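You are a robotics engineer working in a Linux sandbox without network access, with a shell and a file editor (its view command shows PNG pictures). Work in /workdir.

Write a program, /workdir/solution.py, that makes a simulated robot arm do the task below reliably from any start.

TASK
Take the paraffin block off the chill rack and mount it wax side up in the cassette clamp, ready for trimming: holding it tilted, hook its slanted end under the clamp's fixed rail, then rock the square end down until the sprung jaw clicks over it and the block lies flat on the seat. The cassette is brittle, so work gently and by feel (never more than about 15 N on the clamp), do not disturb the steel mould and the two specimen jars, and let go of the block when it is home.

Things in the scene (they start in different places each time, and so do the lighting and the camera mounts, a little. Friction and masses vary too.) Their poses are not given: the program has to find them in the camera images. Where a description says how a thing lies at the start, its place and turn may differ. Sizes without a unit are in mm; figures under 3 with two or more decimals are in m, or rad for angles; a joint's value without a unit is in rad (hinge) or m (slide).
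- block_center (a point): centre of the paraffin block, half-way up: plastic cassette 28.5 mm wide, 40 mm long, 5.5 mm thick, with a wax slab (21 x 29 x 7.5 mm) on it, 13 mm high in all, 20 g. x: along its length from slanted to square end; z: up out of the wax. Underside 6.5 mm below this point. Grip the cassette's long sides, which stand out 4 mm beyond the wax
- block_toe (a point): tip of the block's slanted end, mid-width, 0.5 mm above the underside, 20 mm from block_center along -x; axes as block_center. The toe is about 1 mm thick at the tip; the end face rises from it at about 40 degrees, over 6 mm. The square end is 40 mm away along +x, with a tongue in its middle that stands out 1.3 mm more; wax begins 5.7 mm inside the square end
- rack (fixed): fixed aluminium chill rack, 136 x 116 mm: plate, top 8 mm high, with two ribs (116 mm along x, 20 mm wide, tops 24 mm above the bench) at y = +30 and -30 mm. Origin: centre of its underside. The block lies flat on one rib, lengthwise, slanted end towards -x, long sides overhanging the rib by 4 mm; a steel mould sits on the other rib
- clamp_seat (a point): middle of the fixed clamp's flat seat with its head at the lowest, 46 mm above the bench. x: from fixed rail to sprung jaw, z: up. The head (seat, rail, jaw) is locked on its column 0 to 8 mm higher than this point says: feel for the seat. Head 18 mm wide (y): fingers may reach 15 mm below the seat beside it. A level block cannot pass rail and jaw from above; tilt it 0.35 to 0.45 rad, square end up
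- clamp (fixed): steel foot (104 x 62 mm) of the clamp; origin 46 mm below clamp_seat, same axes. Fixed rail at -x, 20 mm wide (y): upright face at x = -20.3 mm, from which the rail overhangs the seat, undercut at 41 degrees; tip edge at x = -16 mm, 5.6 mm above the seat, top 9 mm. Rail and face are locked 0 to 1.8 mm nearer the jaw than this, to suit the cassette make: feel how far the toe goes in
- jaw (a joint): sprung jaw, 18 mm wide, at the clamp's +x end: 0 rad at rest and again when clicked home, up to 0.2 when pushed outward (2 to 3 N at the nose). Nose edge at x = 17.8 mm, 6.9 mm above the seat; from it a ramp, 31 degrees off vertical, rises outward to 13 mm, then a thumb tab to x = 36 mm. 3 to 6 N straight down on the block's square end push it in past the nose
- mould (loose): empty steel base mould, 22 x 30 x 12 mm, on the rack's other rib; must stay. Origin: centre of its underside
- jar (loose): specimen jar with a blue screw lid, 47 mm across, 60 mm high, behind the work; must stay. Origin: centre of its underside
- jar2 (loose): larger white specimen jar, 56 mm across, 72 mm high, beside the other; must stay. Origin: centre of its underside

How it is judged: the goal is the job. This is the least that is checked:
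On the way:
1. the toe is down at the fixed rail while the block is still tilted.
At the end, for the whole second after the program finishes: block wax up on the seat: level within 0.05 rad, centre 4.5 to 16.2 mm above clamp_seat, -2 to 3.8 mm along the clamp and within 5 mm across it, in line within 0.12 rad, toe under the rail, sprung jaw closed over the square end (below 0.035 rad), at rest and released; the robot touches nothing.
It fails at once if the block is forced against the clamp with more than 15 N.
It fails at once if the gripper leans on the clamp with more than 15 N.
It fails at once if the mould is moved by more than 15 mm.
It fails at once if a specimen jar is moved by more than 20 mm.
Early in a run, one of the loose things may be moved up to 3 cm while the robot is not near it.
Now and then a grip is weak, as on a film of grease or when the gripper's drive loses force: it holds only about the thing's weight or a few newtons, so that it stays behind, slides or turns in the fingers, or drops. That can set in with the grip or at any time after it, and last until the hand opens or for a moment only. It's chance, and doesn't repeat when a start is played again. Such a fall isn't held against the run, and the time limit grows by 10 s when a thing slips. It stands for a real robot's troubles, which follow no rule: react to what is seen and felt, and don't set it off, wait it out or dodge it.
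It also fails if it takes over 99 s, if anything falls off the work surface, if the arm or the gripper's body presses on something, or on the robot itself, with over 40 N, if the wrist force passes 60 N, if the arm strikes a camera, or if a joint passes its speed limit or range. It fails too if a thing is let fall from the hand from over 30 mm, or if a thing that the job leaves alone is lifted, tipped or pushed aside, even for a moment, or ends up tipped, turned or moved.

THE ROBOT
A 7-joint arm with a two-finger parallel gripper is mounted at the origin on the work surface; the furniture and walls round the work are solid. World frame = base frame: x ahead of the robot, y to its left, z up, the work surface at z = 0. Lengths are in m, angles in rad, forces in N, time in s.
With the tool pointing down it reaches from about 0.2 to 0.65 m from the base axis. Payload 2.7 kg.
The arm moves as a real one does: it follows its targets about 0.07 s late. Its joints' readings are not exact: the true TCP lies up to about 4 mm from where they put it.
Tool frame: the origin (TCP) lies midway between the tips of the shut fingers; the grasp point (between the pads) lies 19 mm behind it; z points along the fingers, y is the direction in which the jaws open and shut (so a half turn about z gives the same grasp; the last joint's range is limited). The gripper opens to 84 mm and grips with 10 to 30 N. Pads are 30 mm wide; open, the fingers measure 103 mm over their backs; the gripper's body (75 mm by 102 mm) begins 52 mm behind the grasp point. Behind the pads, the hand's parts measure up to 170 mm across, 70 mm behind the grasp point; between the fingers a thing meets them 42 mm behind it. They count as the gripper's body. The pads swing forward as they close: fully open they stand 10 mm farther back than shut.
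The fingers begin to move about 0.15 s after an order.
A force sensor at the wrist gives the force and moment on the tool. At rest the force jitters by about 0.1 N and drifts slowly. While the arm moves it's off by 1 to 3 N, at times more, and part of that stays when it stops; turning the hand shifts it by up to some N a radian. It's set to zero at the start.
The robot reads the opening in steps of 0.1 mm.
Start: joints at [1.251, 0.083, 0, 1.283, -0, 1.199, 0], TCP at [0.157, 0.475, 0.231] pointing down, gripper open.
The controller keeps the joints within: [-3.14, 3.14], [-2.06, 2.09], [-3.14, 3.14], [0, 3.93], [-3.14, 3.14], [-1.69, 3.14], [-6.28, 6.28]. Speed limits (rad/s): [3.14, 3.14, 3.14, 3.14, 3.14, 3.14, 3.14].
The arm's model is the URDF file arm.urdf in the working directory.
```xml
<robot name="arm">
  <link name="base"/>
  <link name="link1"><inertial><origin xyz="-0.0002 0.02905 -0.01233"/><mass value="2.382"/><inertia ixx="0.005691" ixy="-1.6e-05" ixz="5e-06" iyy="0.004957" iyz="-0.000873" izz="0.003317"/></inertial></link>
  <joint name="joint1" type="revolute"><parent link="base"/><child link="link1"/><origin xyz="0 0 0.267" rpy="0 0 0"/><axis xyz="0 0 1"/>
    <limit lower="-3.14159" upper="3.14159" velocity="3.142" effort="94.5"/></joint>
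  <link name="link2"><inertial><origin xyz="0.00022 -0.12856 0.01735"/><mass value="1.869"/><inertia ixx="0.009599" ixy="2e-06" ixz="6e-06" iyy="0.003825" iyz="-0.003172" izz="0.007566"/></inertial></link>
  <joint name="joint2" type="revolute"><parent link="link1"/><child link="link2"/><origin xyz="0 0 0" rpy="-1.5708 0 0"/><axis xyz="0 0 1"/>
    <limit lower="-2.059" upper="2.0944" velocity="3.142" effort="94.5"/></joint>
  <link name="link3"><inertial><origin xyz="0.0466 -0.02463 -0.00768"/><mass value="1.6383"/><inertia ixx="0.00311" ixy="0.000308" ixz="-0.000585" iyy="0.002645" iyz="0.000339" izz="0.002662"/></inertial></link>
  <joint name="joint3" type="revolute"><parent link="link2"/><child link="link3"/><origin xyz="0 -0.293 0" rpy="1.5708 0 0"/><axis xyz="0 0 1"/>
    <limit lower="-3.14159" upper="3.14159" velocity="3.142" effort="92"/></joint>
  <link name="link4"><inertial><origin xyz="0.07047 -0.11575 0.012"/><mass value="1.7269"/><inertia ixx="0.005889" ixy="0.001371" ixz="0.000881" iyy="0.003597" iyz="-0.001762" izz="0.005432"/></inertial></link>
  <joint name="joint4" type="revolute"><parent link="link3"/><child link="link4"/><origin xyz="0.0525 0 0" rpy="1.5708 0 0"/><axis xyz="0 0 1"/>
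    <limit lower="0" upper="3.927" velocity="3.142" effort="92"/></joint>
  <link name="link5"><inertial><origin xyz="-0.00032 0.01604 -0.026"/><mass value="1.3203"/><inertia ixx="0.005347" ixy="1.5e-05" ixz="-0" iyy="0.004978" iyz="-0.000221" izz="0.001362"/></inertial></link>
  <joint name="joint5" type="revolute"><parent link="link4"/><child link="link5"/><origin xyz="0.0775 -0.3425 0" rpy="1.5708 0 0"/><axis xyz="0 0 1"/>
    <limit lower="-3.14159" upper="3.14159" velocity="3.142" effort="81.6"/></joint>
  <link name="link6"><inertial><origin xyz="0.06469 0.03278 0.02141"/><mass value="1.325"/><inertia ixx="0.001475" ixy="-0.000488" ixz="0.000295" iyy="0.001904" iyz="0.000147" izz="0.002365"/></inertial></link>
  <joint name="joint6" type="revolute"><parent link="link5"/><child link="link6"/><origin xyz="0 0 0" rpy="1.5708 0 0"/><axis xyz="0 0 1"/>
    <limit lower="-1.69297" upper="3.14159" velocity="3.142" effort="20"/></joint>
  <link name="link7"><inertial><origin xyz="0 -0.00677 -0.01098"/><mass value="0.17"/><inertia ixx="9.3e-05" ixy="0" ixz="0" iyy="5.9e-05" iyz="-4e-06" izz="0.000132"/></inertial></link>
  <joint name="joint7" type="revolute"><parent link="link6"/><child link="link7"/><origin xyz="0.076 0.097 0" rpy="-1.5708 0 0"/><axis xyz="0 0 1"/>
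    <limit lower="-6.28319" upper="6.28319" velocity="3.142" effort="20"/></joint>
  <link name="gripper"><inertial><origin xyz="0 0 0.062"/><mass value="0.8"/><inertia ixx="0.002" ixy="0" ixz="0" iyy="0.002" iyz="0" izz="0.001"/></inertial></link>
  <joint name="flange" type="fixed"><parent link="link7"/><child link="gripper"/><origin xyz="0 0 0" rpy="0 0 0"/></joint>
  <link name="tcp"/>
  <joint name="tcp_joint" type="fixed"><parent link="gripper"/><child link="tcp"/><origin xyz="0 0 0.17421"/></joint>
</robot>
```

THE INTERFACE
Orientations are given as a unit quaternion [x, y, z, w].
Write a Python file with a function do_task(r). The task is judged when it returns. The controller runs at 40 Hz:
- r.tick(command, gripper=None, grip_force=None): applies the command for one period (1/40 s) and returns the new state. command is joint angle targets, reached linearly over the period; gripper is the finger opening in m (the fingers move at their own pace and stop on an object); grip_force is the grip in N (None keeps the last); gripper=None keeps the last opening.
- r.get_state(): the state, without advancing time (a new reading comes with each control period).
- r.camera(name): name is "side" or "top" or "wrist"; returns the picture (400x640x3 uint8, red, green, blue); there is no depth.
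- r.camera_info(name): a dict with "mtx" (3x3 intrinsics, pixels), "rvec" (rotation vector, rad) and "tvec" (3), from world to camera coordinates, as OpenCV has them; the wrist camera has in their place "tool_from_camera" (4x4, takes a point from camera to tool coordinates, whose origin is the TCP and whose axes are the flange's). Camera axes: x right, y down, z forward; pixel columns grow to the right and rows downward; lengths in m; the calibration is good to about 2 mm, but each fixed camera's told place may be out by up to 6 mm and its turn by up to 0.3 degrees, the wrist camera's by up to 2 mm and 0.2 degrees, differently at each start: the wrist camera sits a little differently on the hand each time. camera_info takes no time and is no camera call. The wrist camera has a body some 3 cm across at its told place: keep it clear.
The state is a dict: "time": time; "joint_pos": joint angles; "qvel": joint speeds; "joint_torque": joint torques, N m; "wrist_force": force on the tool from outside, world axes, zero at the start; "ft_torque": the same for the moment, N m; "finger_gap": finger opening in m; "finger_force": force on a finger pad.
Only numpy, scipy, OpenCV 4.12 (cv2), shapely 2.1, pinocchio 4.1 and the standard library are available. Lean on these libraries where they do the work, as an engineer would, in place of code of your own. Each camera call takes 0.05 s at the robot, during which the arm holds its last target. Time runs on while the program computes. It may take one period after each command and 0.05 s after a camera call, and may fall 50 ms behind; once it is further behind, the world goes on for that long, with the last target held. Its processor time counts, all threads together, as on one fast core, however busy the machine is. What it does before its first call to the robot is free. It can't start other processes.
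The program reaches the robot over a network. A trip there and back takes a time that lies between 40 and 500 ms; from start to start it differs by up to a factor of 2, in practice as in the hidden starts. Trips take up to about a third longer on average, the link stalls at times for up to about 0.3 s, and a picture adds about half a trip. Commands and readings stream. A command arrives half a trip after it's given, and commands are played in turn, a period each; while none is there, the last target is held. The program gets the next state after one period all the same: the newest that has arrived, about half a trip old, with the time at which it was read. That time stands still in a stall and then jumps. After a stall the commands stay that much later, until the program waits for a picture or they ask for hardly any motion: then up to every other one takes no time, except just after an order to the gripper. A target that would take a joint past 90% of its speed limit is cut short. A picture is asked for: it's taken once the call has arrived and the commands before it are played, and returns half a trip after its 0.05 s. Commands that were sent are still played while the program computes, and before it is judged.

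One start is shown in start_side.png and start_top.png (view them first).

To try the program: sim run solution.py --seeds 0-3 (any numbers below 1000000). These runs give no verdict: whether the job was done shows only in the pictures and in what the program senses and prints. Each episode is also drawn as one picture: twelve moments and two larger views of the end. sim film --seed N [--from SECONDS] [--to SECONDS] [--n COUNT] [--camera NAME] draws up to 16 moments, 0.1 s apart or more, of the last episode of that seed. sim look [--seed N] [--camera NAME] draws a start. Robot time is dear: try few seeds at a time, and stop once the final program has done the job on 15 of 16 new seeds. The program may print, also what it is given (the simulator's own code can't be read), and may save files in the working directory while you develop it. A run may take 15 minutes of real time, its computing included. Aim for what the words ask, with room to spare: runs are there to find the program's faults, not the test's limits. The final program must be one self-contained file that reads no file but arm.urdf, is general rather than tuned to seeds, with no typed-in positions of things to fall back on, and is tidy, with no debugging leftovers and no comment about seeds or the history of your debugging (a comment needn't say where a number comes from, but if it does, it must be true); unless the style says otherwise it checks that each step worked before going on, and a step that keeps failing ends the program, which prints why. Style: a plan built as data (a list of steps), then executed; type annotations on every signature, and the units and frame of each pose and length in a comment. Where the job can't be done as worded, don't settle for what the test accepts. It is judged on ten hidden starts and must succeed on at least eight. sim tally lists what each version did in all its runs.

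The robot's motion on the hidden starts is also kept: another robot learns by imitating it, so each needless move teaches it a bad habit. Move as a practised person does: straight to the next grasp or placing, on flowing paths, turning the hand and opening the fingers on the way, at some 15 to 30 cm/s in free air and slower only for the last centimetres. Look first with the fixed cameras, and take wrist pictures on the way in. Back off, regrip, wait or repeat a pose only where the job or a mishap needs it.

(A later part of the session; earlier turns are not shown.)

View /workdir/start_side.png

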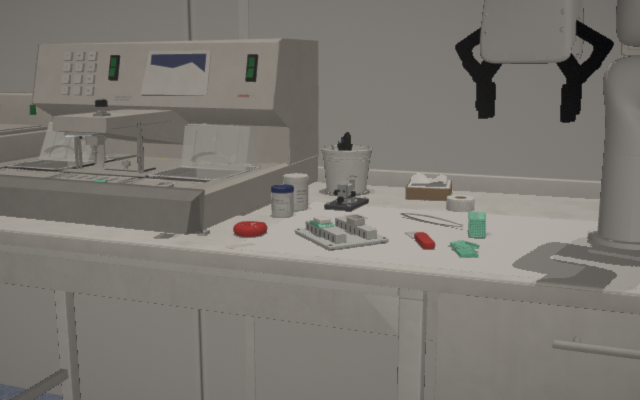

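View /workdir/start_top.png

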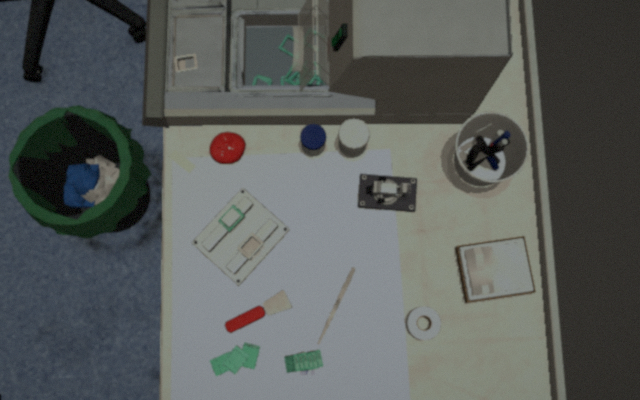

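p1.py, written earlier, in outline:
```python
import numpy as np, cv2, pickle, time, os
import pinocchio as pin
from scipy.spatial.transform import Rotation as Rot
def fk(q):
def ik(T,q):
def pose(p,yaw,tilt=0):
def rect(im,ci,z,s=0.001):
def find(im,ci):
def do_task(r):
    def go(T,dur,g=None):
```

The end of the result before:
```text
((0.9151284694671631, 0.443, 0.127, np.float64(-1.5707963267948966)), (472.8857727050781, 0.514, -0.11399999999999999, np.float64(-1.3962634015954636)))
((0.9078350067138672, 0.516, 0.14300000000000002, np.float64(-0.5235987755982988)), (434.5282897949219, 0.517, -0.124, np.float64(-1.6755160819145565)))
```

```bash
cd /workdir; sim run p1.py --seeds 0-1; cat > v1.py <<'E'
import numpy as np, cv2, pickle, glob
for k,f in enumerate(sorted(glob.glob('d/p1*'))):
    D=pickle.load(open(f,'rb'))
    ims=[cv2.resize(w[1][60:300,200:440,::-1],None,fx=2.5,fy=2.5,interpolation=cv2.INTER_CUBIC) for w in D['w']]
    cv2.imwrite(f'm{k}.png',np.vstack([np.hstack(ims[:3]),np.hstack(ims[3:])]))
E
python3 v1.py
```

View /workdir/m0.png

View /workdir/m1.png

```text
seed 0: ran (18.62 s, 0.23 s of it while the program computed)
  peaks (forces smoothed over 0.04 s; joint_speed as a share of its limit): {'wrist_N': 0.82, 'joint_speed': 0.5}
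  printed:
    (0.9151284694671631, 0.443, 0.127, np.float64(-1.5707963267948966)) (472.8857727050781, 0.514, -0.11399999999999999, np.float64(-1.3962634015954636))
    b110 [ 0.2792  0.0917 -0.      0.9257 -0.      0.8339 -1.2916] [-0.6319  0.2746 -0.2168]
    b60 [ 0.2792  0.1879 -0.      0.8814 -0.      0.6936 -1.2916] [-0.4993 -0.0522  0.0796]
    c130 [-0.2183  0.2614 -0.      1.2142 -0.      0.9528 -1.9636] [-0.6724 -0.0479  0.033 ]
    c85 [-0.2183  0.3275 -0.      1.1661 -0.      0.8386 -1.9636] [-0.4907  0.1448  0.1558]
    c85t [-0.0752  0.2851 -0.      1.0465 -0.6169  0.7518 -1.3652] [-0.3661  0.0019 -0.4324]
    cside [-0.2409  0.1899 -0.      0.8673  0.2977  0.4179 -3.813 ] [-0.9642 -1.2111 -0.2616]
seed 1: ran (18.67 s, 0.23 s of it while the program computed)
  peaks (forces smoothed over 0.04 s; joint_speed as a share of its limit): {'wrist_N': 0.88, 'joint_speed': 0.56}
  printed:
    (0.9078350067138672, 0.516, 0.14300000000000002, np.float64(-0.5235987755982988)) (434.5282897949219, 0.517, -0.124, np.float64(-1.6755160819145565))
    b110 [ 0.2703  0.3161  0.      1.2294 -0.      0.9134 -2.3476] [ 0.4334  1.197  -0.3179]
    b60 [ 0.2703  0.3962  0.      1.1867 -0.      0.7906 -2.3476] [0.3481 1.1752 0.4251]
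    c130 [-0.2354  0.2775  0.      1.2367 -0.      0.9592 -1.7015] [ 0.2755  0.363  -0.029 ]
    c85 [-0.2354  0.3427  0.      1.1885 -0.      0.8458 -1.7015] [0.408  0.1697 0.0155]
    c85t [-0.0721  0.3664  0.      1.1853 -0.5425  0.9098 -1.1806] [0.0602 0.6135 0.4064]
    cside [-0.241   0.1937  0.      0.857   0.1112  0.3679 -3.3748] [-0.1224  1.1705  0.2098]
seed 0 drawn, picture: /workdir/pics/film_4_0.png
seed 1 drawn, picture: /workdir/pics/film_4_1.png
2 run
```

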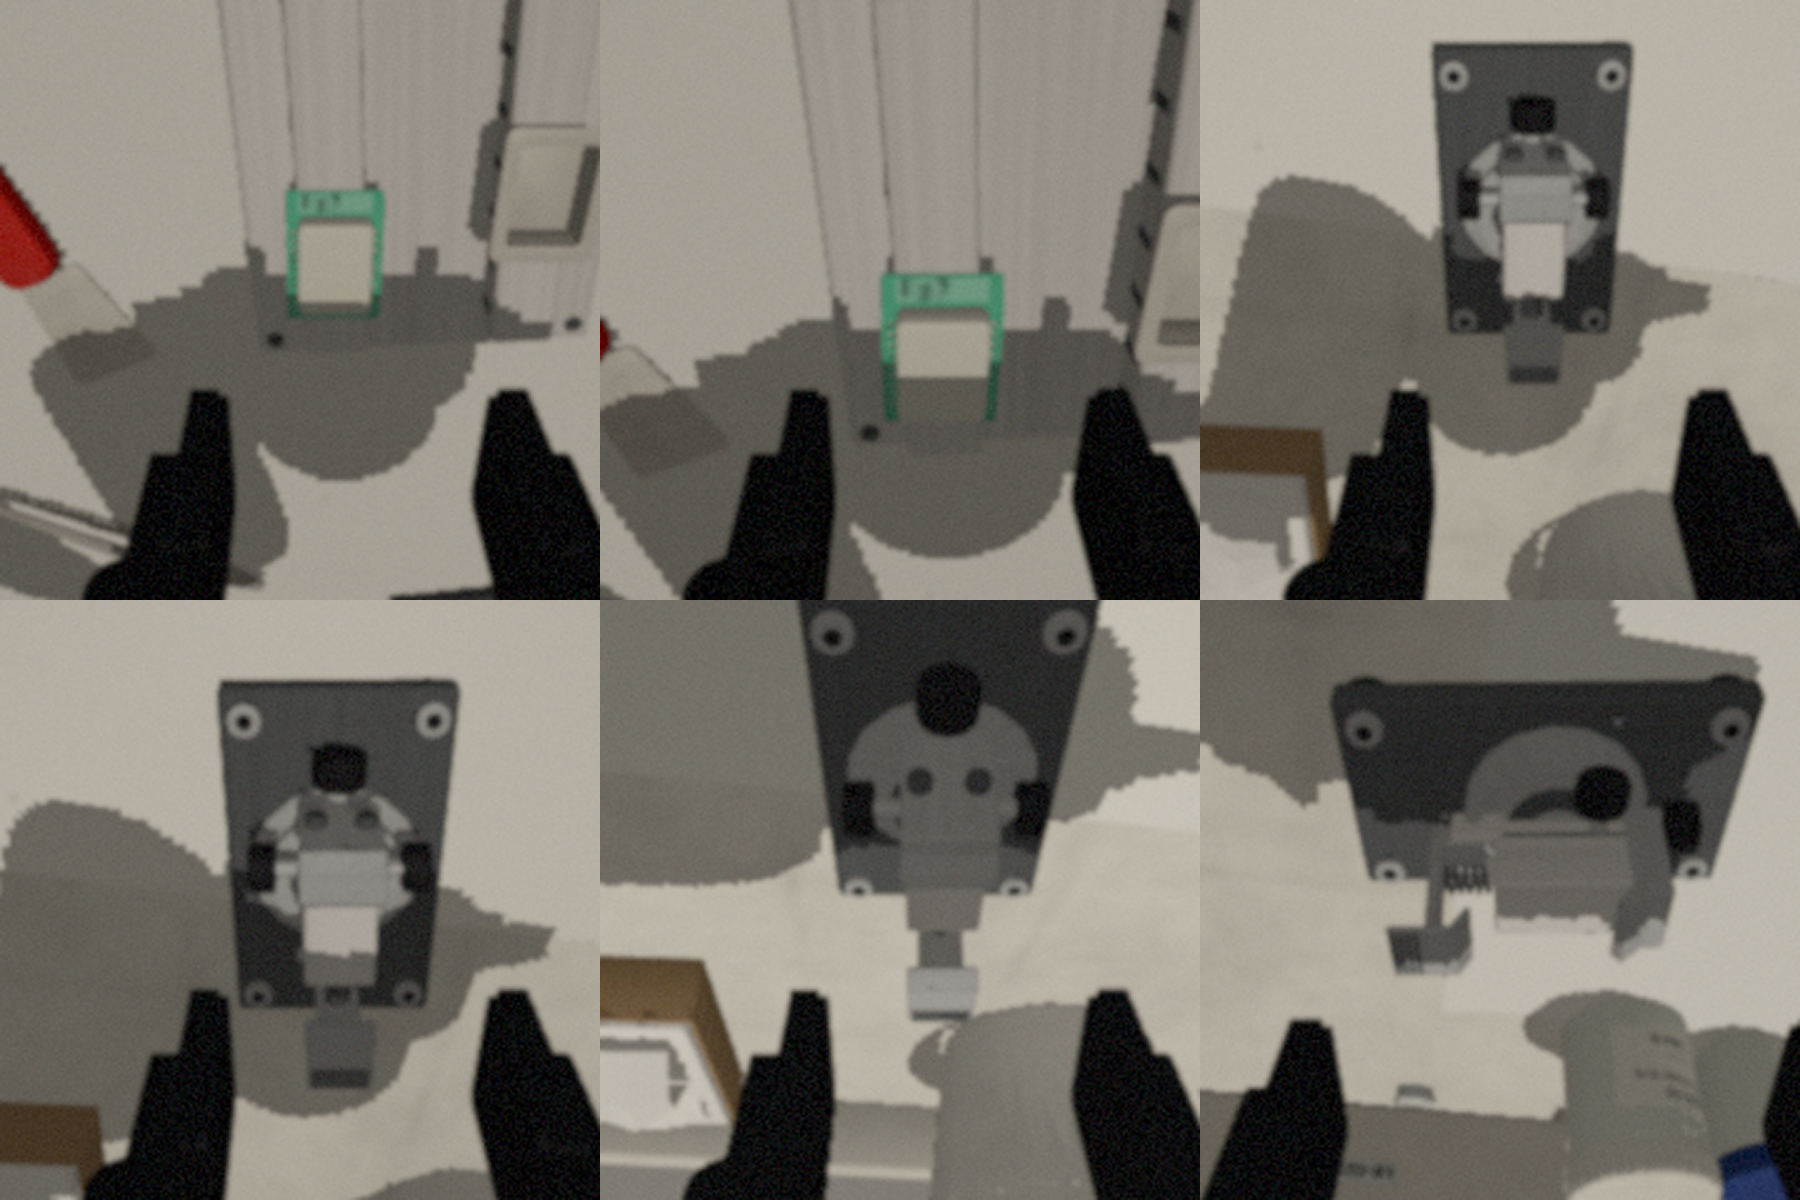

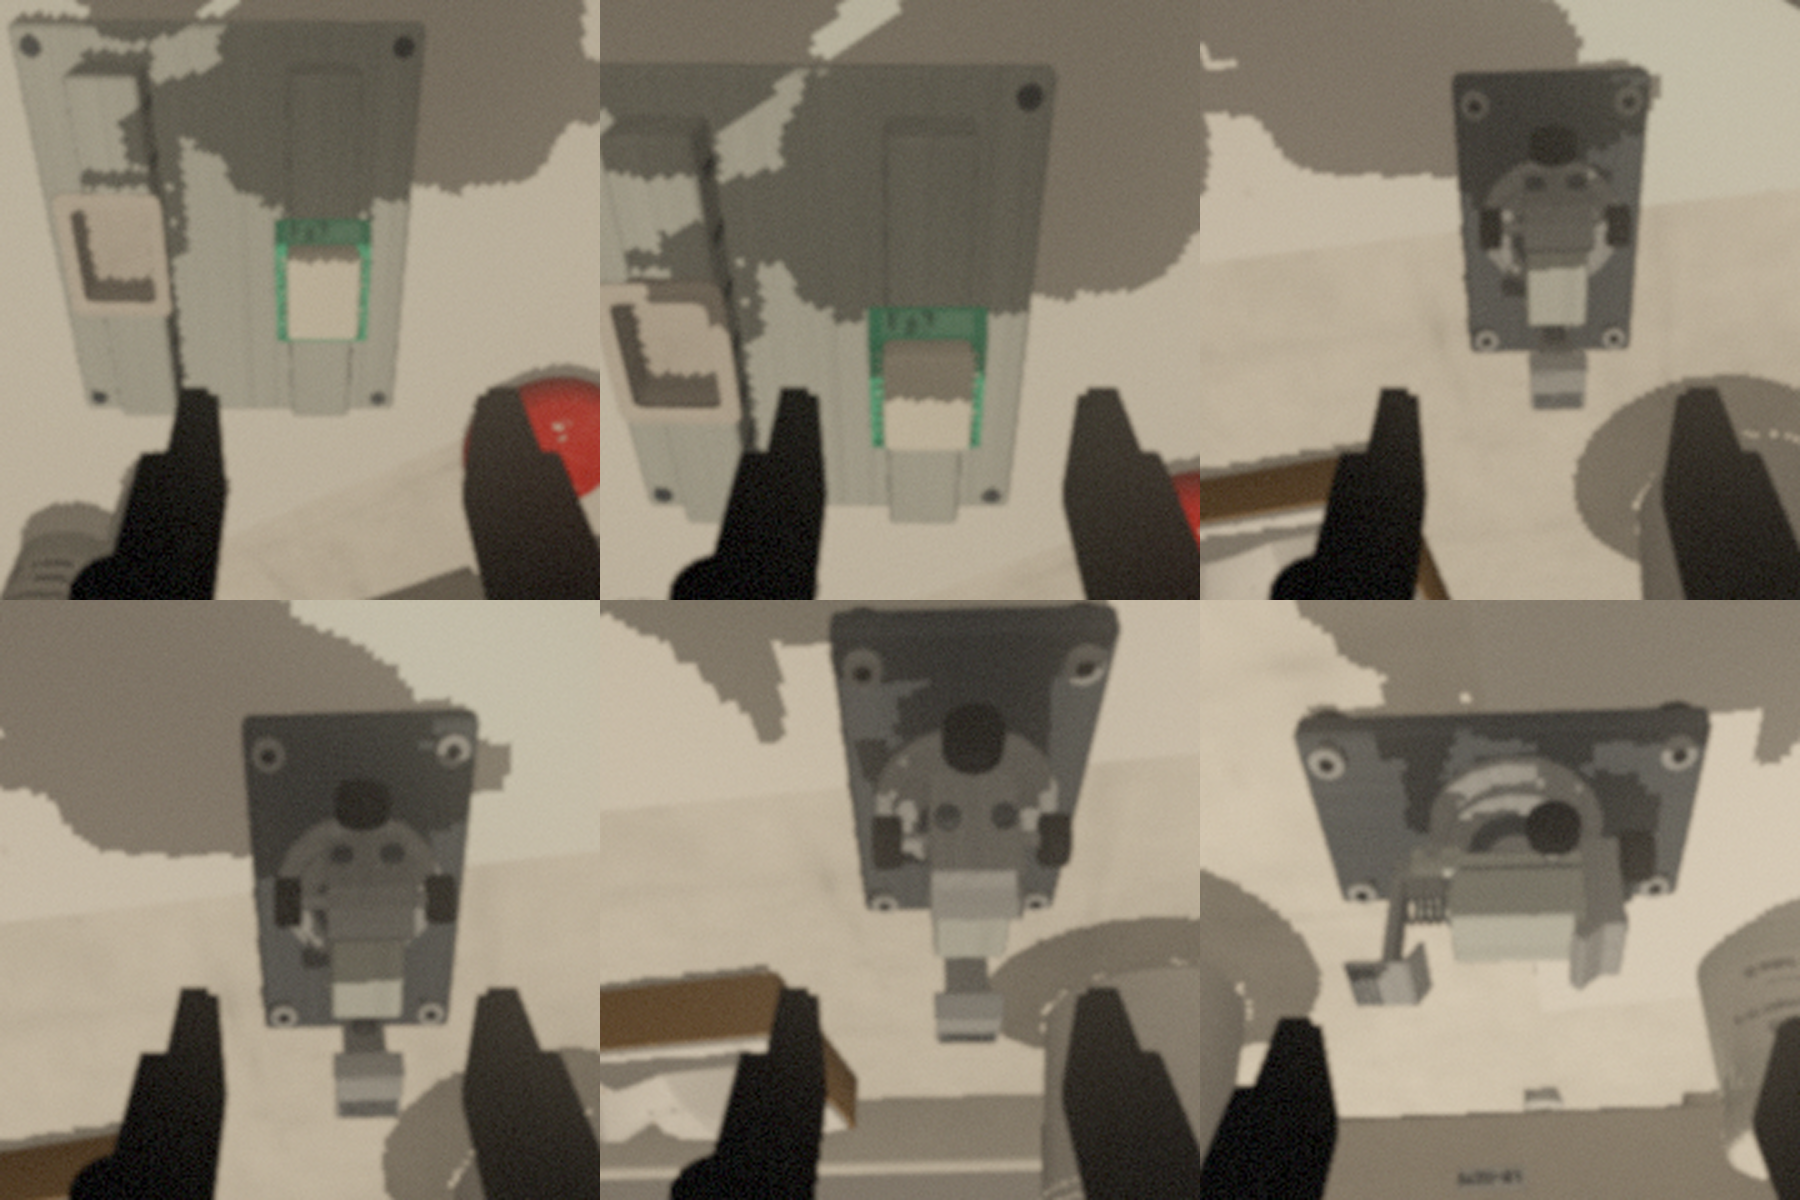

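```bash
cd /workdir; cat > v2.py <<'E'
import numpy as np, cv2, pickle, glob
from scipy.optimize import least_squares
np.set_printoptions(precision=2,suppress=True,linewidth=150)
fs=sorted(glob.glob('d/p1*'))
def px(X,Y): return np.array([(X%600+.5)/2.5-.5+200,(Y%600+.5)/2.5-.5+60])
pts={0:{'A':[(2,1453,76),(3,243,721),(4,832,636),(5,1730,730)],'B':[(2,1612,75),(3,434,721),(4,1065,635),(5,1692,872)],
'C':[(2,1464,321),(3,257,996),(4,858,891),(5,1363,733)],'D':[(2,1594,321),(3,408,996),(4,1014,891),(5,1389,874)],
'fa':[(2,1433,44),(3,220,683)],'fb':[(2,1632,44),(3,459,683)],'fc':[(2,1450,332),(3,240,1007),(4,841,895)],'fd':[(2,1609,332),(3,426,1007),(4,1031,895)],
'knob':[(2,1532,114),(3,339,767),(4,948,698),(5,1682,824)],'kl':[(2,1469,198),(3,261,867),(4,858,810),(5,1602,793)],'kr':[(2,1597,198),(3,417,867),(4,1031,809)],
'tab':[(2,1534,382),(3,340,1088),(4,941,1020),(5,1391,950)],'seatend':[(2,1534,297),(3,340,987),(4,943,931),(5,1497,925)],'railtip':[(2,1534,223),(3,340,907),(4,945,889),(5,1616,950)],
's1':[(2,1513,153),(3,315,819),(4,919,781)],'s2':[(2,1555,153),(3,366,819),(4,978,781)]},
1:{'A':[(2,1474,104),(3,267,755),(4,862,673),(5,1679,756)],'B':[(2,1628,101),(3,453,751),(4,1085,669),(5,1655,888)],
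'C':[(2,1486,341),(3,283,1018),(4,884,907),(5,1326,765)],'D':[(2,1614,338),(3,431,1015),(4,1036,904),(5,1361,895)],
'tab':[(2,1558,408),(3,369,1116),(4,968,1041),(5,1349,985)],'seatend':[(2,1558,325),(3,367,1018),(4,970,957),(5,1454,940)],'railtip':[(2,1556,267),(3,366,940),(4,974,918),(5,1573,968)]}}
for k,f in enumerate(fs):
    D=pickle.load(open(f,'rb')); X={}
    for n,ob in pts[k].items():
        def res(p):
            o=[]
            for i,a,b in ob:
                _,im,ci,T=D['w'][i]; c=np.linalg.inv(T@ci['tool_from_camera'])@np.r_[p,1]; u=ci['mtx']@c[:3]; o+=list(u[:2]/u[2]-px(a,b))
            return o
        s=least_squares(res,[.5,-.1,0]); X[n]=(s.x,np.abs(s.fun).max())
    c=np.mean([X[n][0] for n in 'ABCD'],0); d=X['C'][0]+X['D'][0]-X['A'][0]-X['B'][0]; y=np.arctan2(d[1],d[0]); print(c*1e3,y,D['c'])
    R=np.array([[np.cos(y),np.sin(y),0],[-np.sin(y),np.cos(y),0],[0,0,1]]); c[2]=0
    for n in X: print(n,R@(X[n][0]-c)*1e3,round(X[n][1],2))
E
python3 v2.py; python3 -c "import matplotlib" ; cat > plot.py <<'E'
import numpy as np, cv2
def plot(t,rows,fn,marks=(),W=1600,H=260):
    out=[]
    for name,Y in rows:
        Y=np.asarray(Y,float).reshape(len(t),-1); im=np.full((H,W,3),255,np.uint8)
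        lo,hi=np.nanmin(Y),np.nanmax(Y); hi+=1e-9
        X=lambda a:60+(np.asarray(a)-t[0])/(t[-1]-t[0])*(W-70); V=lambda a:H-15-(np.asarray(a)-lo)/(hi-lo)*(H-30)
        st=10**np.floor(np.log10((hi-lo)/2.5)); st*=1 if (hi-lo)/st<10 else 2
        for v in np.arange(np.ceil(lo/st)*st,hi,st):
            cv2.line(im,(60,int(V(v))),(W,int(V(v))),(225,)*3); cv2.putText(im,f'{v:.4g}',(2,int(V(v))+4),0,.4,(0,0,0))
        for v in np.arange(np.ceil(t[0]),t[-1],1):
            cv2.line(im,(int(X(v)),0),(int(X(v)),H),(225,)*3); cv2.putText(im,f'{v:g}',(int(X(v)),H-2),0,.4,(0,0,0))
        for j,(tm,lab) in enumerate(marks):
            if t[0]<=tm<=t[-1]: cv2.line(im,(int(X(tm)),0),(int(X(tm)),H),(200,150,200)); cv2.putText(im,lab,(int(X(tm)),25+12*(j%3)),0,.4,(150,0,150))
        for k in range(Y.shape[1]):
            cv2.polylines(im,[np.int32(np.c_[X(t),V(Y[:,k])])],False,[(0,0,255),(0,160,0),(255,0,0),(0,150,200),(120,120,0),(0,0,0)][k%6],1,cv2.LINE_AA)
        cv2.putText(im,name,(70,12),0,.5,(0,0,0)); out.append(im)
    cv2.imwrite(fn,np.vstack(out))
E
python3 -c "
from p1 import *; from plot import plot; import glob
rows=[]
for f in sorted(glob.glob('d/p1*')):
    L=pickle.load(open(f,'rb'))['log']; t=np.arange(len(L))/40
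    rows+=[('F',[s['wrist_force'] for q,s in L]),('M',[s['ft_torque'] for q,s in L])]
rows+=[('err',[1e3*(fk(q)-fk(s['joint_pos']))[:3,3].clip(-.002,.002) for q,s in L]),('qv',[s['qvel'] for q,s in L])]
plot(t,rows,'m.png',H=220)
"
```

View /workdir/m.png

```text
[ 512.74 -114.38   16.92] -1.3924330628648398 (472.8857727050781, 0.514, -0.11399999999999999, np.float64(-1.3962634015954636))
A [-43.7  -23.95  16.35] 0.73
B [-43.82  23.95  16.57] 0.87
C [ 43.7  -23.99  17.37] 0.62
D [43.82 23.99 17.41] 0.58
fa [-49.96 -30.84   5.15] 0.26
fb [-51.25  29.84  11.6 ] 0.25
fc [ 51.74 -30.06  12.96] 0.59
fd [51.89 30.82 13.03] 0.48
knob [-34.74  -0.22  24.14] 1.27
kl [-11.99 -19.84  34.72] 0.45
kr [-11.14  20.    33.68] 0.68
tab [35.85  0.05 64.8 ] 0.84
seatend [11.33  0.45 54.67] 2.74
railtip [-16.08  -0.29  61.87] 3.92
s1 [-28.08  -6.16  41.3 ] 0.65
s2 [-28.06   5.9   41.33] 0.81
[ 521.94 -133.88   16.54] -1.6463590987628307 (434.5282897949219, 0.517, -0.124, np.float64(-1.6755160819145565))
A [-43.98 -23.86  16.09] 2.37
B [-43.87  23.86  16.09] 1.64
C [ 43.71 -24.08  17.35] 1.43
D [44.14 24.08 16.64] 1.26
tab [36.18 -0.08 67.07] 1.45
seatend [12.79  0.03 54.44] 1.14
railtip [-15.29  -0.82  62.47] 4.49
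Traceback (most recent call last):
  File "<string>", line 1, in <module>
    import matplotlib
ModuleNotFoundError: No module named 'matplotlib'
```

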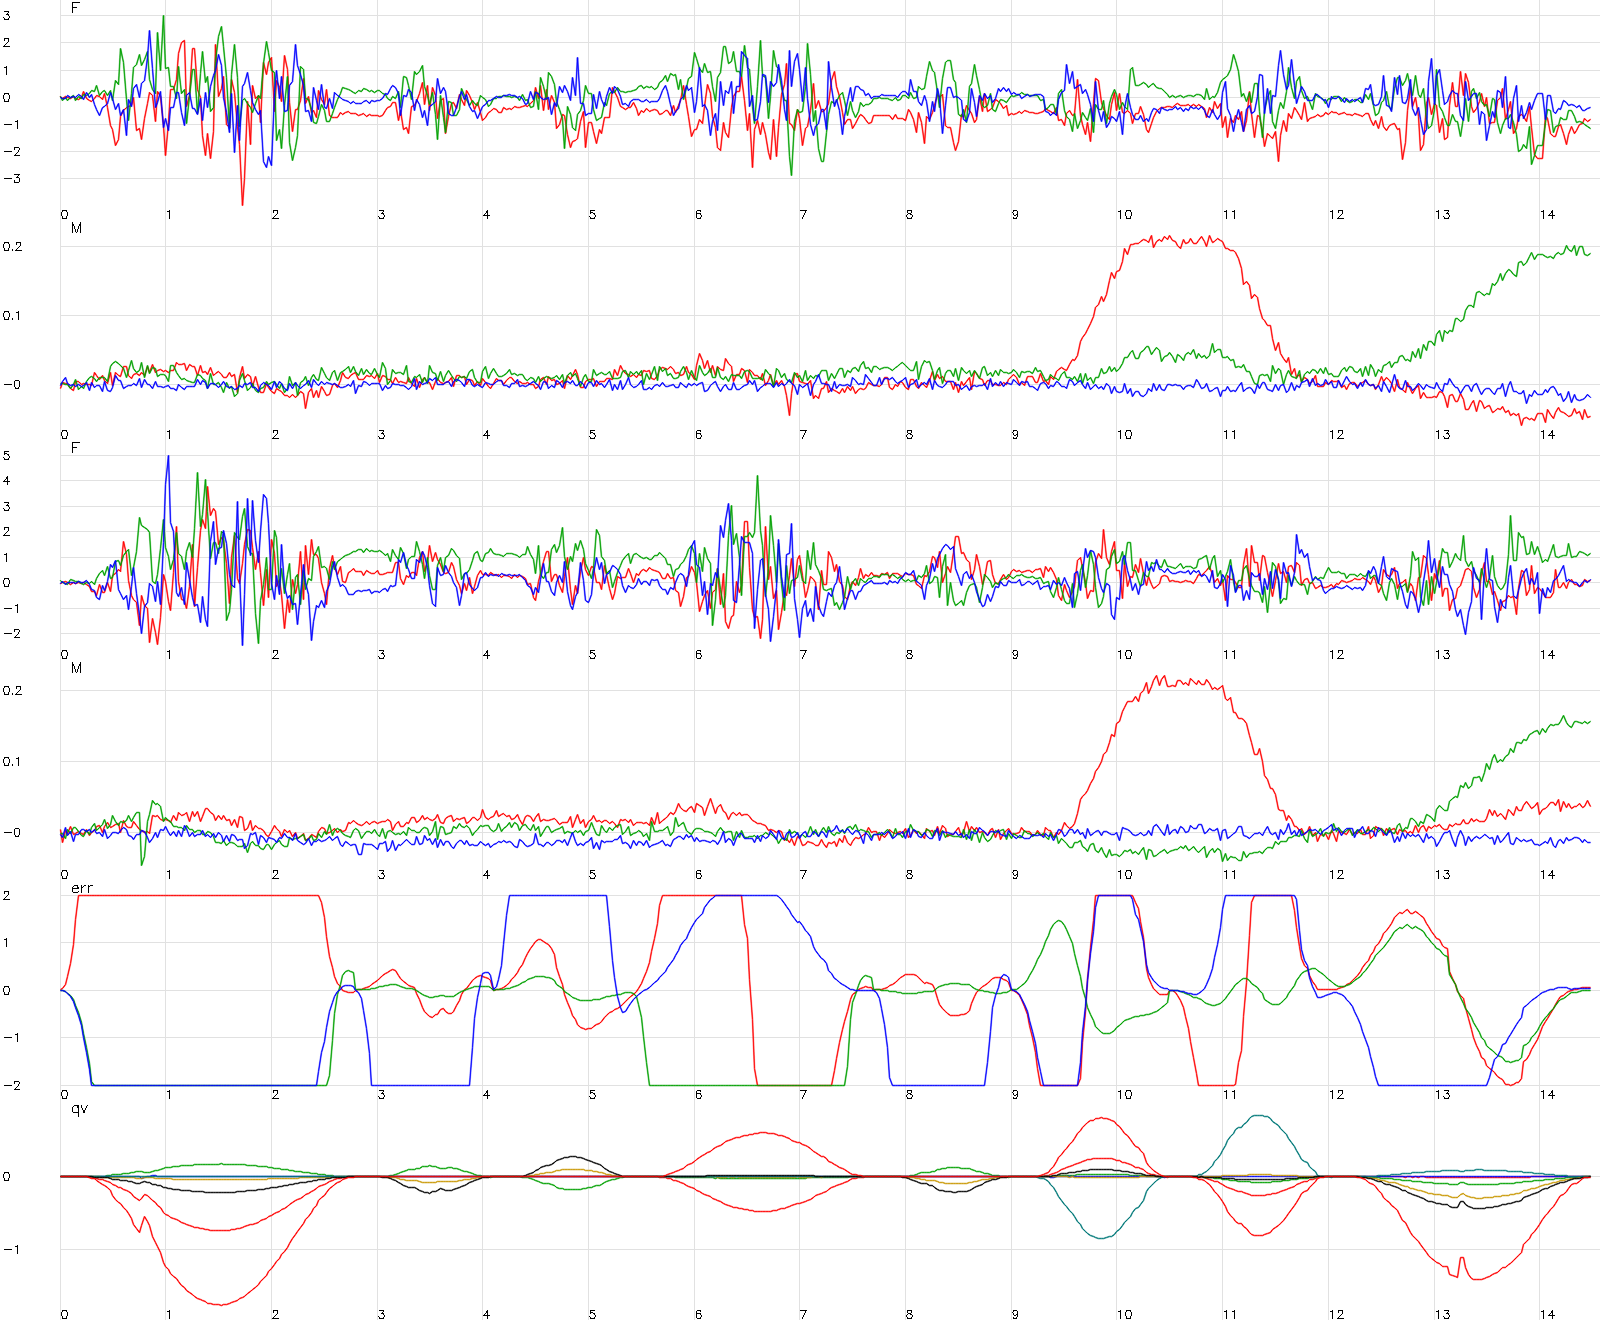

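```bash
cd /workdir; cat > see.py <<'E'
from __future__ import annotations

import itertools
from dataclasses import dataclass
from typing import Any, Callable, Optional, Sequence

import cv2
import numpy as np
import pinocchio as pin
from scipy.interpolate import BSpline
from scipy.ndimage import gaussian_filter1d, map_coordinates
from scipy.optimize import least_squares
from scipy.spatial.transform import Rotation

Array = np.ndarray
MM = 1e-3
cv2.setNumThreads(1)

CASSETTE = MM * np.array([(x, y, z) for y in (-14.25, 14.25) for x, z in
                          ((-20, -6.5), (-20, -5.5), (-14.6, -1), (20, -1), (20, -6.5))])
WAX = MM * np.array([(x, y, -1) for x in (-14.7, 14.3) for y in (-10.5, 10.5)]
                    + [(x, y, 6.5) for x in (-13.7, 13.3) for y in (-9.7, 9.7)])
BOLTS = MM * np.array([(x, y, 16) for x in (-44, 44) for y in (-24, 24)])
KNOB = MM * np.array([-35, 0, 24])


def pose(xyz: Sequence[float] = (0, 0, 0), yaw: float = 0.0, tilt: float = 0.0) -> Array:
    out = np.eye(4)
    out[:3, :3] = pin.rpy.rpyToMatrix(0.0, -float(tilt), float(yaw))
    out[:3, 3] = xyz
    return out


def inv(frame: Array) -> Array:
    return np.linalg.inv(frame)


def apply(frame: Array, points: Array) -> Array:
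    return points @ frame[:3, :3].T + frame[:3, 3]


def yaw_of(frame: Array) -> float:
    return float(np.arctan2(frame[1, 0], frame[0, 0]))


def nudged(frame: Array, step: Array) -> Array:
    change = np.eye(4)
    change[:3, :3] = pin.exp3(np.asarray(step[3:], float))
    change[:3, 3] = step[:3]
    return frame @ change


@dataclass
class View:
    image: Array
    matrix: Array  # 3x4 world -> pixel

    def project(self, points: Array) -> Array:
        p = points @ self.matrix[:, :3].T + self.matrix[:, 3]
        return p[..., :2] / p[..., 2:]

    def flat(self, frame: Array, half: Sequence[int], pitch: float) -> Array:
        grid = np.array([[pitch, 0, -half[0] * pitch], [0, pitch, -half[1] * pitch], [0, 0, 0], [0, 0, 1]])
        return cv2.warpPerspective(self.image, self.matrix @ frame @ grid, (2 * half[0] + 1, 2 * half[1] + 1),
                                   flags=cv2.INTER_LINEAR | cv2.WARP_INVERSE_MAP,
                                   borderMode=cv2.BORDER_REPLICATE).astype(np.float32)


def greenness(image: Array) -> tuple[Array, Array]:
    rgb = image.astype(np.float32)
    red, green = rgb[..., 0], rgb[..., 1]
    sample = rgb[::4, ::4].reshape(-1, 3)
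    sample = sample[sample[:, 1] >= np.median(sample[:, 1])]
    red = red * np.median(sample[:, 1] / (sample[:, 0] + 1))
    excess = cv2.GaussianBlur(green - red, (0, 0), 0.7)
    level = cv2.GaussianBlur(green + red, (0, 0), 0.7) + 40
    share = excess / level
    share[cv2.GaussianBlur(rgb[..., 2] - green, (0, 0), 0.7) > 8] = 0
    return excess, share


def green_patch(view: View, guess: Array, reach: float) -> Optional[tuple[Array, Array]]:
    excess, share = greenness(view.image)
    mask = cv2.morphologyEx(np.uint8(share > 0.085), cv2.MORPH_CLOSE, np.ones((3, 3), np.uint8))
    box = np.array(list(itertools.product((-1, 1), repeat=3))) * (np.array([20, 14, 6]) * MM + reach)
    region = np.zeros_like(mask)
    cv2.fillConvexPoly(region, cv2.convexHull(np.int32(view.project(apply(guess, box)))), 1)
    count, labels, stats, _ = cv2.connectedComponentsWithStats(mask)
    inside = np.bincount(labels[region > 0], minlength=count)
    keep = (inside > 0.7 * stats[:, cv2.CC_STAT_AREA]) & (inside > 25)
    keep[0] = False
    mask = np.uint8(keep[labels])
    if mask.sum() < 120:
        return None
    edges = []
    across = np.arange(-2.5, 2.6, 0.25)
    for contour in cv2.findContours(mask, cv2.RETR_LIST, cv2.CHAIN_APPROX_NONE)[0]:
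        if len(contour) < 36:
            continue
        line = gaussian_filter1d(contour[:, 0].astype(float), 1.5, axis=0, mode="wrap")
        tangent = np.roll(line, -1, 0) - np.roll(line, 1, 0)
        outward = tangent[:, ::-1] * (-1, 1) / (np.linalg.norm(tangent, axis=1, keepdims=True) + 1e-9)
        rays = line[:, None] + (0.5 + across)[:, None] * outward[:, None]
        fall = -np.gradient(map_coordinates(excess, (rays[..., 1], rays[..., 0]), order=1), axis=1)
        weight = np.clip(fall - 0.5 * fall.max(1, keepdims=True), 0, None) + 1e-9
        edges.append((rays * weight[..., None]).sum(1) / weight.sum(1, keepdims=True))
    return (mask, np.vstack(edges)) if edges else None


def outline(view: View, block: Array, solid: Array) -> Array:
    corners = view.project(apply(block, solid))
    return corners[cv2.convexHull(np.float32(corners), returnPoints=False)[:, 0]]


def outside(polygon: Array, points: Array) -> Array:
    side = np.roll(polygon, -1, 0) - polygon
    normal = side[:, ::-1] * (1, -1) / (np.linalg.norm(side, axis=1, keepdims=True) + 1e-9)
    return (points @ normal.T - (normal * polygon).sum(1)).max(1)


def green_model(view: View, block: Array) -> Array:
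    mask = np.zeros(view.image.shape[:2], np.uint8)
    for solid, value in ((CASSETTE, 1), (WAX, 0)):
        cv2.fillConvexPoly(mask, np.int32(16 * outline(view, block, solid)), value, shift=4)
    return mask


def fit_block(view, patch, guess, spread):
    mask, edges = patch
    edges = edges[::2]

    def misfit(step: Array) -> Array:
        block = nudged(guess, step * spread)
        return np.maximum(outside(outline(view, block, CASSETTE), edges), -outside(outline(view, block, WAX), edges))

    step = np.zeros(6)
    for scale in (4.0, 0.7):
        def cost(step):
            e = misfit(step)
            return np.r_[0.5 * np.sign(e) * scale * np.sqrt(np.log1p((e / scale) ** 2)), step]
        step = least_squares(cost, step, method="lm", diff_step=None, xtol=1e-3, ftol=1e-3, max_nfev=100).x
    block = nudged(guess, step * spread)
    model = green_model(view, block)
    return block, float(np.mean(np.abs(misfit(step)) < 1.0)), float((model & mask).sum() / (model | mask).sum())


def centred(view, patch, guess):
    seen = np.argwhere(patch[0])[:, ::-1]
    target = (seen.min(0) + seen.max(0)) / 2
    def off(xy):
        o = outline(view, pose((*xy, 0)) @ guess, CASSETTE)
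        return (o.min(0) + o.max(0)) / 2 - target
    return pose((*least_squares(off, np.zeros(2), x_scale=MM).x, 0)) @ guess


def fit_clamp(view, guess):
    pitch, half = 0.4 * MM, (180, 130)
    plane = guess @ pose((0, 0, BOLTS[0, 2]))
    grey = np.log(view.flat(plane, half, pitch).mean(2) + 10)
    radius = np.hypot(*np.mgrid[-13:14, -13:14]) * pitch
    head = cv2.GaussianBlur(np.float32((radius > 1.8 * MM) & (radius < 4.3 * MM)), (0, 0), 1.5)
    disc = np.float32(radius < 5.2 * MM)
    match = np.pad(np.nan_to_num(cv2.matchTemplate(grey, head, cv2.TM_CCOEFF_NORMED, mask=disc), posinf=0, neginf=0), 13)
    near = cv2.dilate(match, np.ones((7, 7), np.uint8))
    span, best = 45, (-np.inf, None)
    for turn, size in itertools.product(np.arange(-0.1, 0.11, 0.025), (0.96, 0.98, 1, 1.02, 1.04)):
        spots = np.int32(np.round(size * apply(pose(yaw=turn), BOLTS)[:, :2] / pitch + half))
        total = sum(near[v - span:v + span + 1, u - span:u + span + 1] for u, v in spots)
        _, score, _, at = cv2.minMaxLoc(total)
        if score > best[0]:
            best = score, spots + at - span
    found, pixels, sc = [], [], []
    for bolt, (u, v) in zip(BOLTS, best[1]):
        window = match[v - 6:v + 7, u - 6:u + 7]
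        sc.append(window.max())
        if window.max() > 0.45:
            moments = cv2.moments(np.clip(window - 0.8 * window.max(), 0, None))
            spot = np.array([u - 6 + moments["m10"] / moments["m00"], v - 6 + moments["m01"] / moments["m00"]])
            found.append(bolt)
            pixels.append(view.project(apply(plane, np.r_[(spot - half) * pitch, 0])))
    if len(found) < 3:
        return None
    fit = least_squares(lambda p: (view.project(apply(guess @ pose(p[:3] * MM, p[3]), np.array(found))) - pixels).ravel(), np.zeros(4))
    return guess @ pose(fit.x[:3] * MM, fit.x[3]), np.round(fit.fun,2), np.round(sc,2)
E
cat > v3.py <<'E'
from see import *
import pickle,glob,time
np.set_printoptions(precision=2,suppress=True,linewidth=150)
def mk(w): return View(w[1],w[2]['mtx']@inv(w[3]@w[2]['tool_from_camera'])[:3])
def draw(v,b,p,S=6):
    c=v.project(b[:3,3]).astype(int); x0,y0=c-45
    im=cv2.resize(v.image[y0:y0+90,x0:x0+90,::-1],None,fx=S,fy=S,interpolation=cv2.INTER_CUBIC)
    f=lambda q:np.int32((q-(x0,y0)+.5)*S)
    for s in (CASSETTE,WAX): cv2.polylines(im,[f(outline(v,b,s))],True,(0,0,255),1)
    for q in f(p[1]): cv2.circle(im,tuple(map(int,q)),1,(255,0,0),-1)
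    return im
if __name__=='__main__':
  ims=[]
  for f in sorted(glob.glob('d/p1*')):
    D=pickle.load(open(f,'rb')); b=D['b']; c=D['c']
    for w in D['w'][:2]:
        v=mk(w)
        for flip in (np.pi,0):
            t=time.time(); g=pose((b[1],b[2],.0305),b[3]+flip); p=green_patch(v,g,.02); g=centred(v,p,g)
            B,s,iou=fit_block(v,p,g,np.array([.01,.01,.01,.005,.005,.2])); print(w[0],B[:3,3]*1e3,yaw_of(B),s,iou,time.time()-t)
        ims.append(draw(v,B,p))
    for w in D['w'][2:]:
        t=time.time(); o=fit_clamp(mk(w),pose((c[1],c[2],0),c[3])); print(w[0],o and (o[0][:3,3]*1e3,round(yaw_of(o[0]),3),o[1:]),time.time()-t)
  cv2.imwrite('m.png',np.vstack([np.hstack(ims[:2]),np.hstack(ims[2:])]))
E
python3 v3.py
```

View /workdir/m.png

```text
b110 [441.34 126.6   35.08] 1.5750800557961793 0.808 0.8241262683201804 0.07215142250061035
b110 [441.36 125.86  33.46] -1.562373909213836 0.848 0.8090128755364807 0.07179737091064453
b60 [441.4  126.46  33.97] 1.5707647873059778 0.7708333333333334 0.8563789152024446 0.07941102981567383
b60 [441.41 125.93  33.18] -1.5706189474752017 0.8125 0.8158473954512105 0.07959246635437012
c130 (array([ 512.56, -115.5 ,   -0.48]), -1.391, (array([ 0.06,  0.03, -0.02, -0.06, -0.01,  0.06, -0.04, -0.02]), array([0.87, 0.83, 0.57, 0.6 ], dtype=float32))) 0.06855511665344238
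c85 (array([ 512.68, -115.23,   -0.2 ]), -1.391, (array([-0.02,  0.  ,  0.02,  0.  ,  0.02, -0.  , -0.02, -0.  ]), array([0.81, 0.82, 0.54, 0.51], dtype=float32))) 0.06704902648925781
c85t None 0.05911684036254883
cside (array([ 513.39, -114.14,    0.2 ]), -1.389, (array([-0.02,  0.02, -0.02, -0.06,  0.05,  0.05]), array([0.53, 0.44, 0.63, 0.48], dtype=float32))) 0.06420707702636719
b110 [521.64 133.93  34.45] 2.6221371267839544 0.8050847457627118 0.7580838323353294 0.06779694557189941
b110 [522.09 133.68  33.63] -0.5234140920472954 0.8220338983050848 0.7112359550561798 0.06850385665893555
b60 [522.43 133.73  32.54] 2.6137995002916163 0.7553956834532374 0.7757475083056479 0.07501053810119629
b60 [522.79 133.52  32.  ] -0.52799574691169 0.7769784172661871 0.7906786590351594 0.06966781616210938
c130 (array([ 521.4 , -134.01,   -0.37]), -1.647, (array([-0.07,  0.09,  0.12, -0.01, -0.07, -0.02,  0.02, -0.08]), array([0.78, 0.78, 0.65, 0.62], dtype=float32))) 0.0706326961517334
c85 (array([ 521.48, -133.73,   -0.23]), -1.646, (array([-0.05, -0.06,  0.02,  0.12, -0.05,  0.02,  0.09, -0.08]), array([0.78, 0.69, 0.58, 0.56], dtype=float32))) 0.06692075729370117
c85t None 0.05829977989196777
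cside None 0.056441545486450195
```

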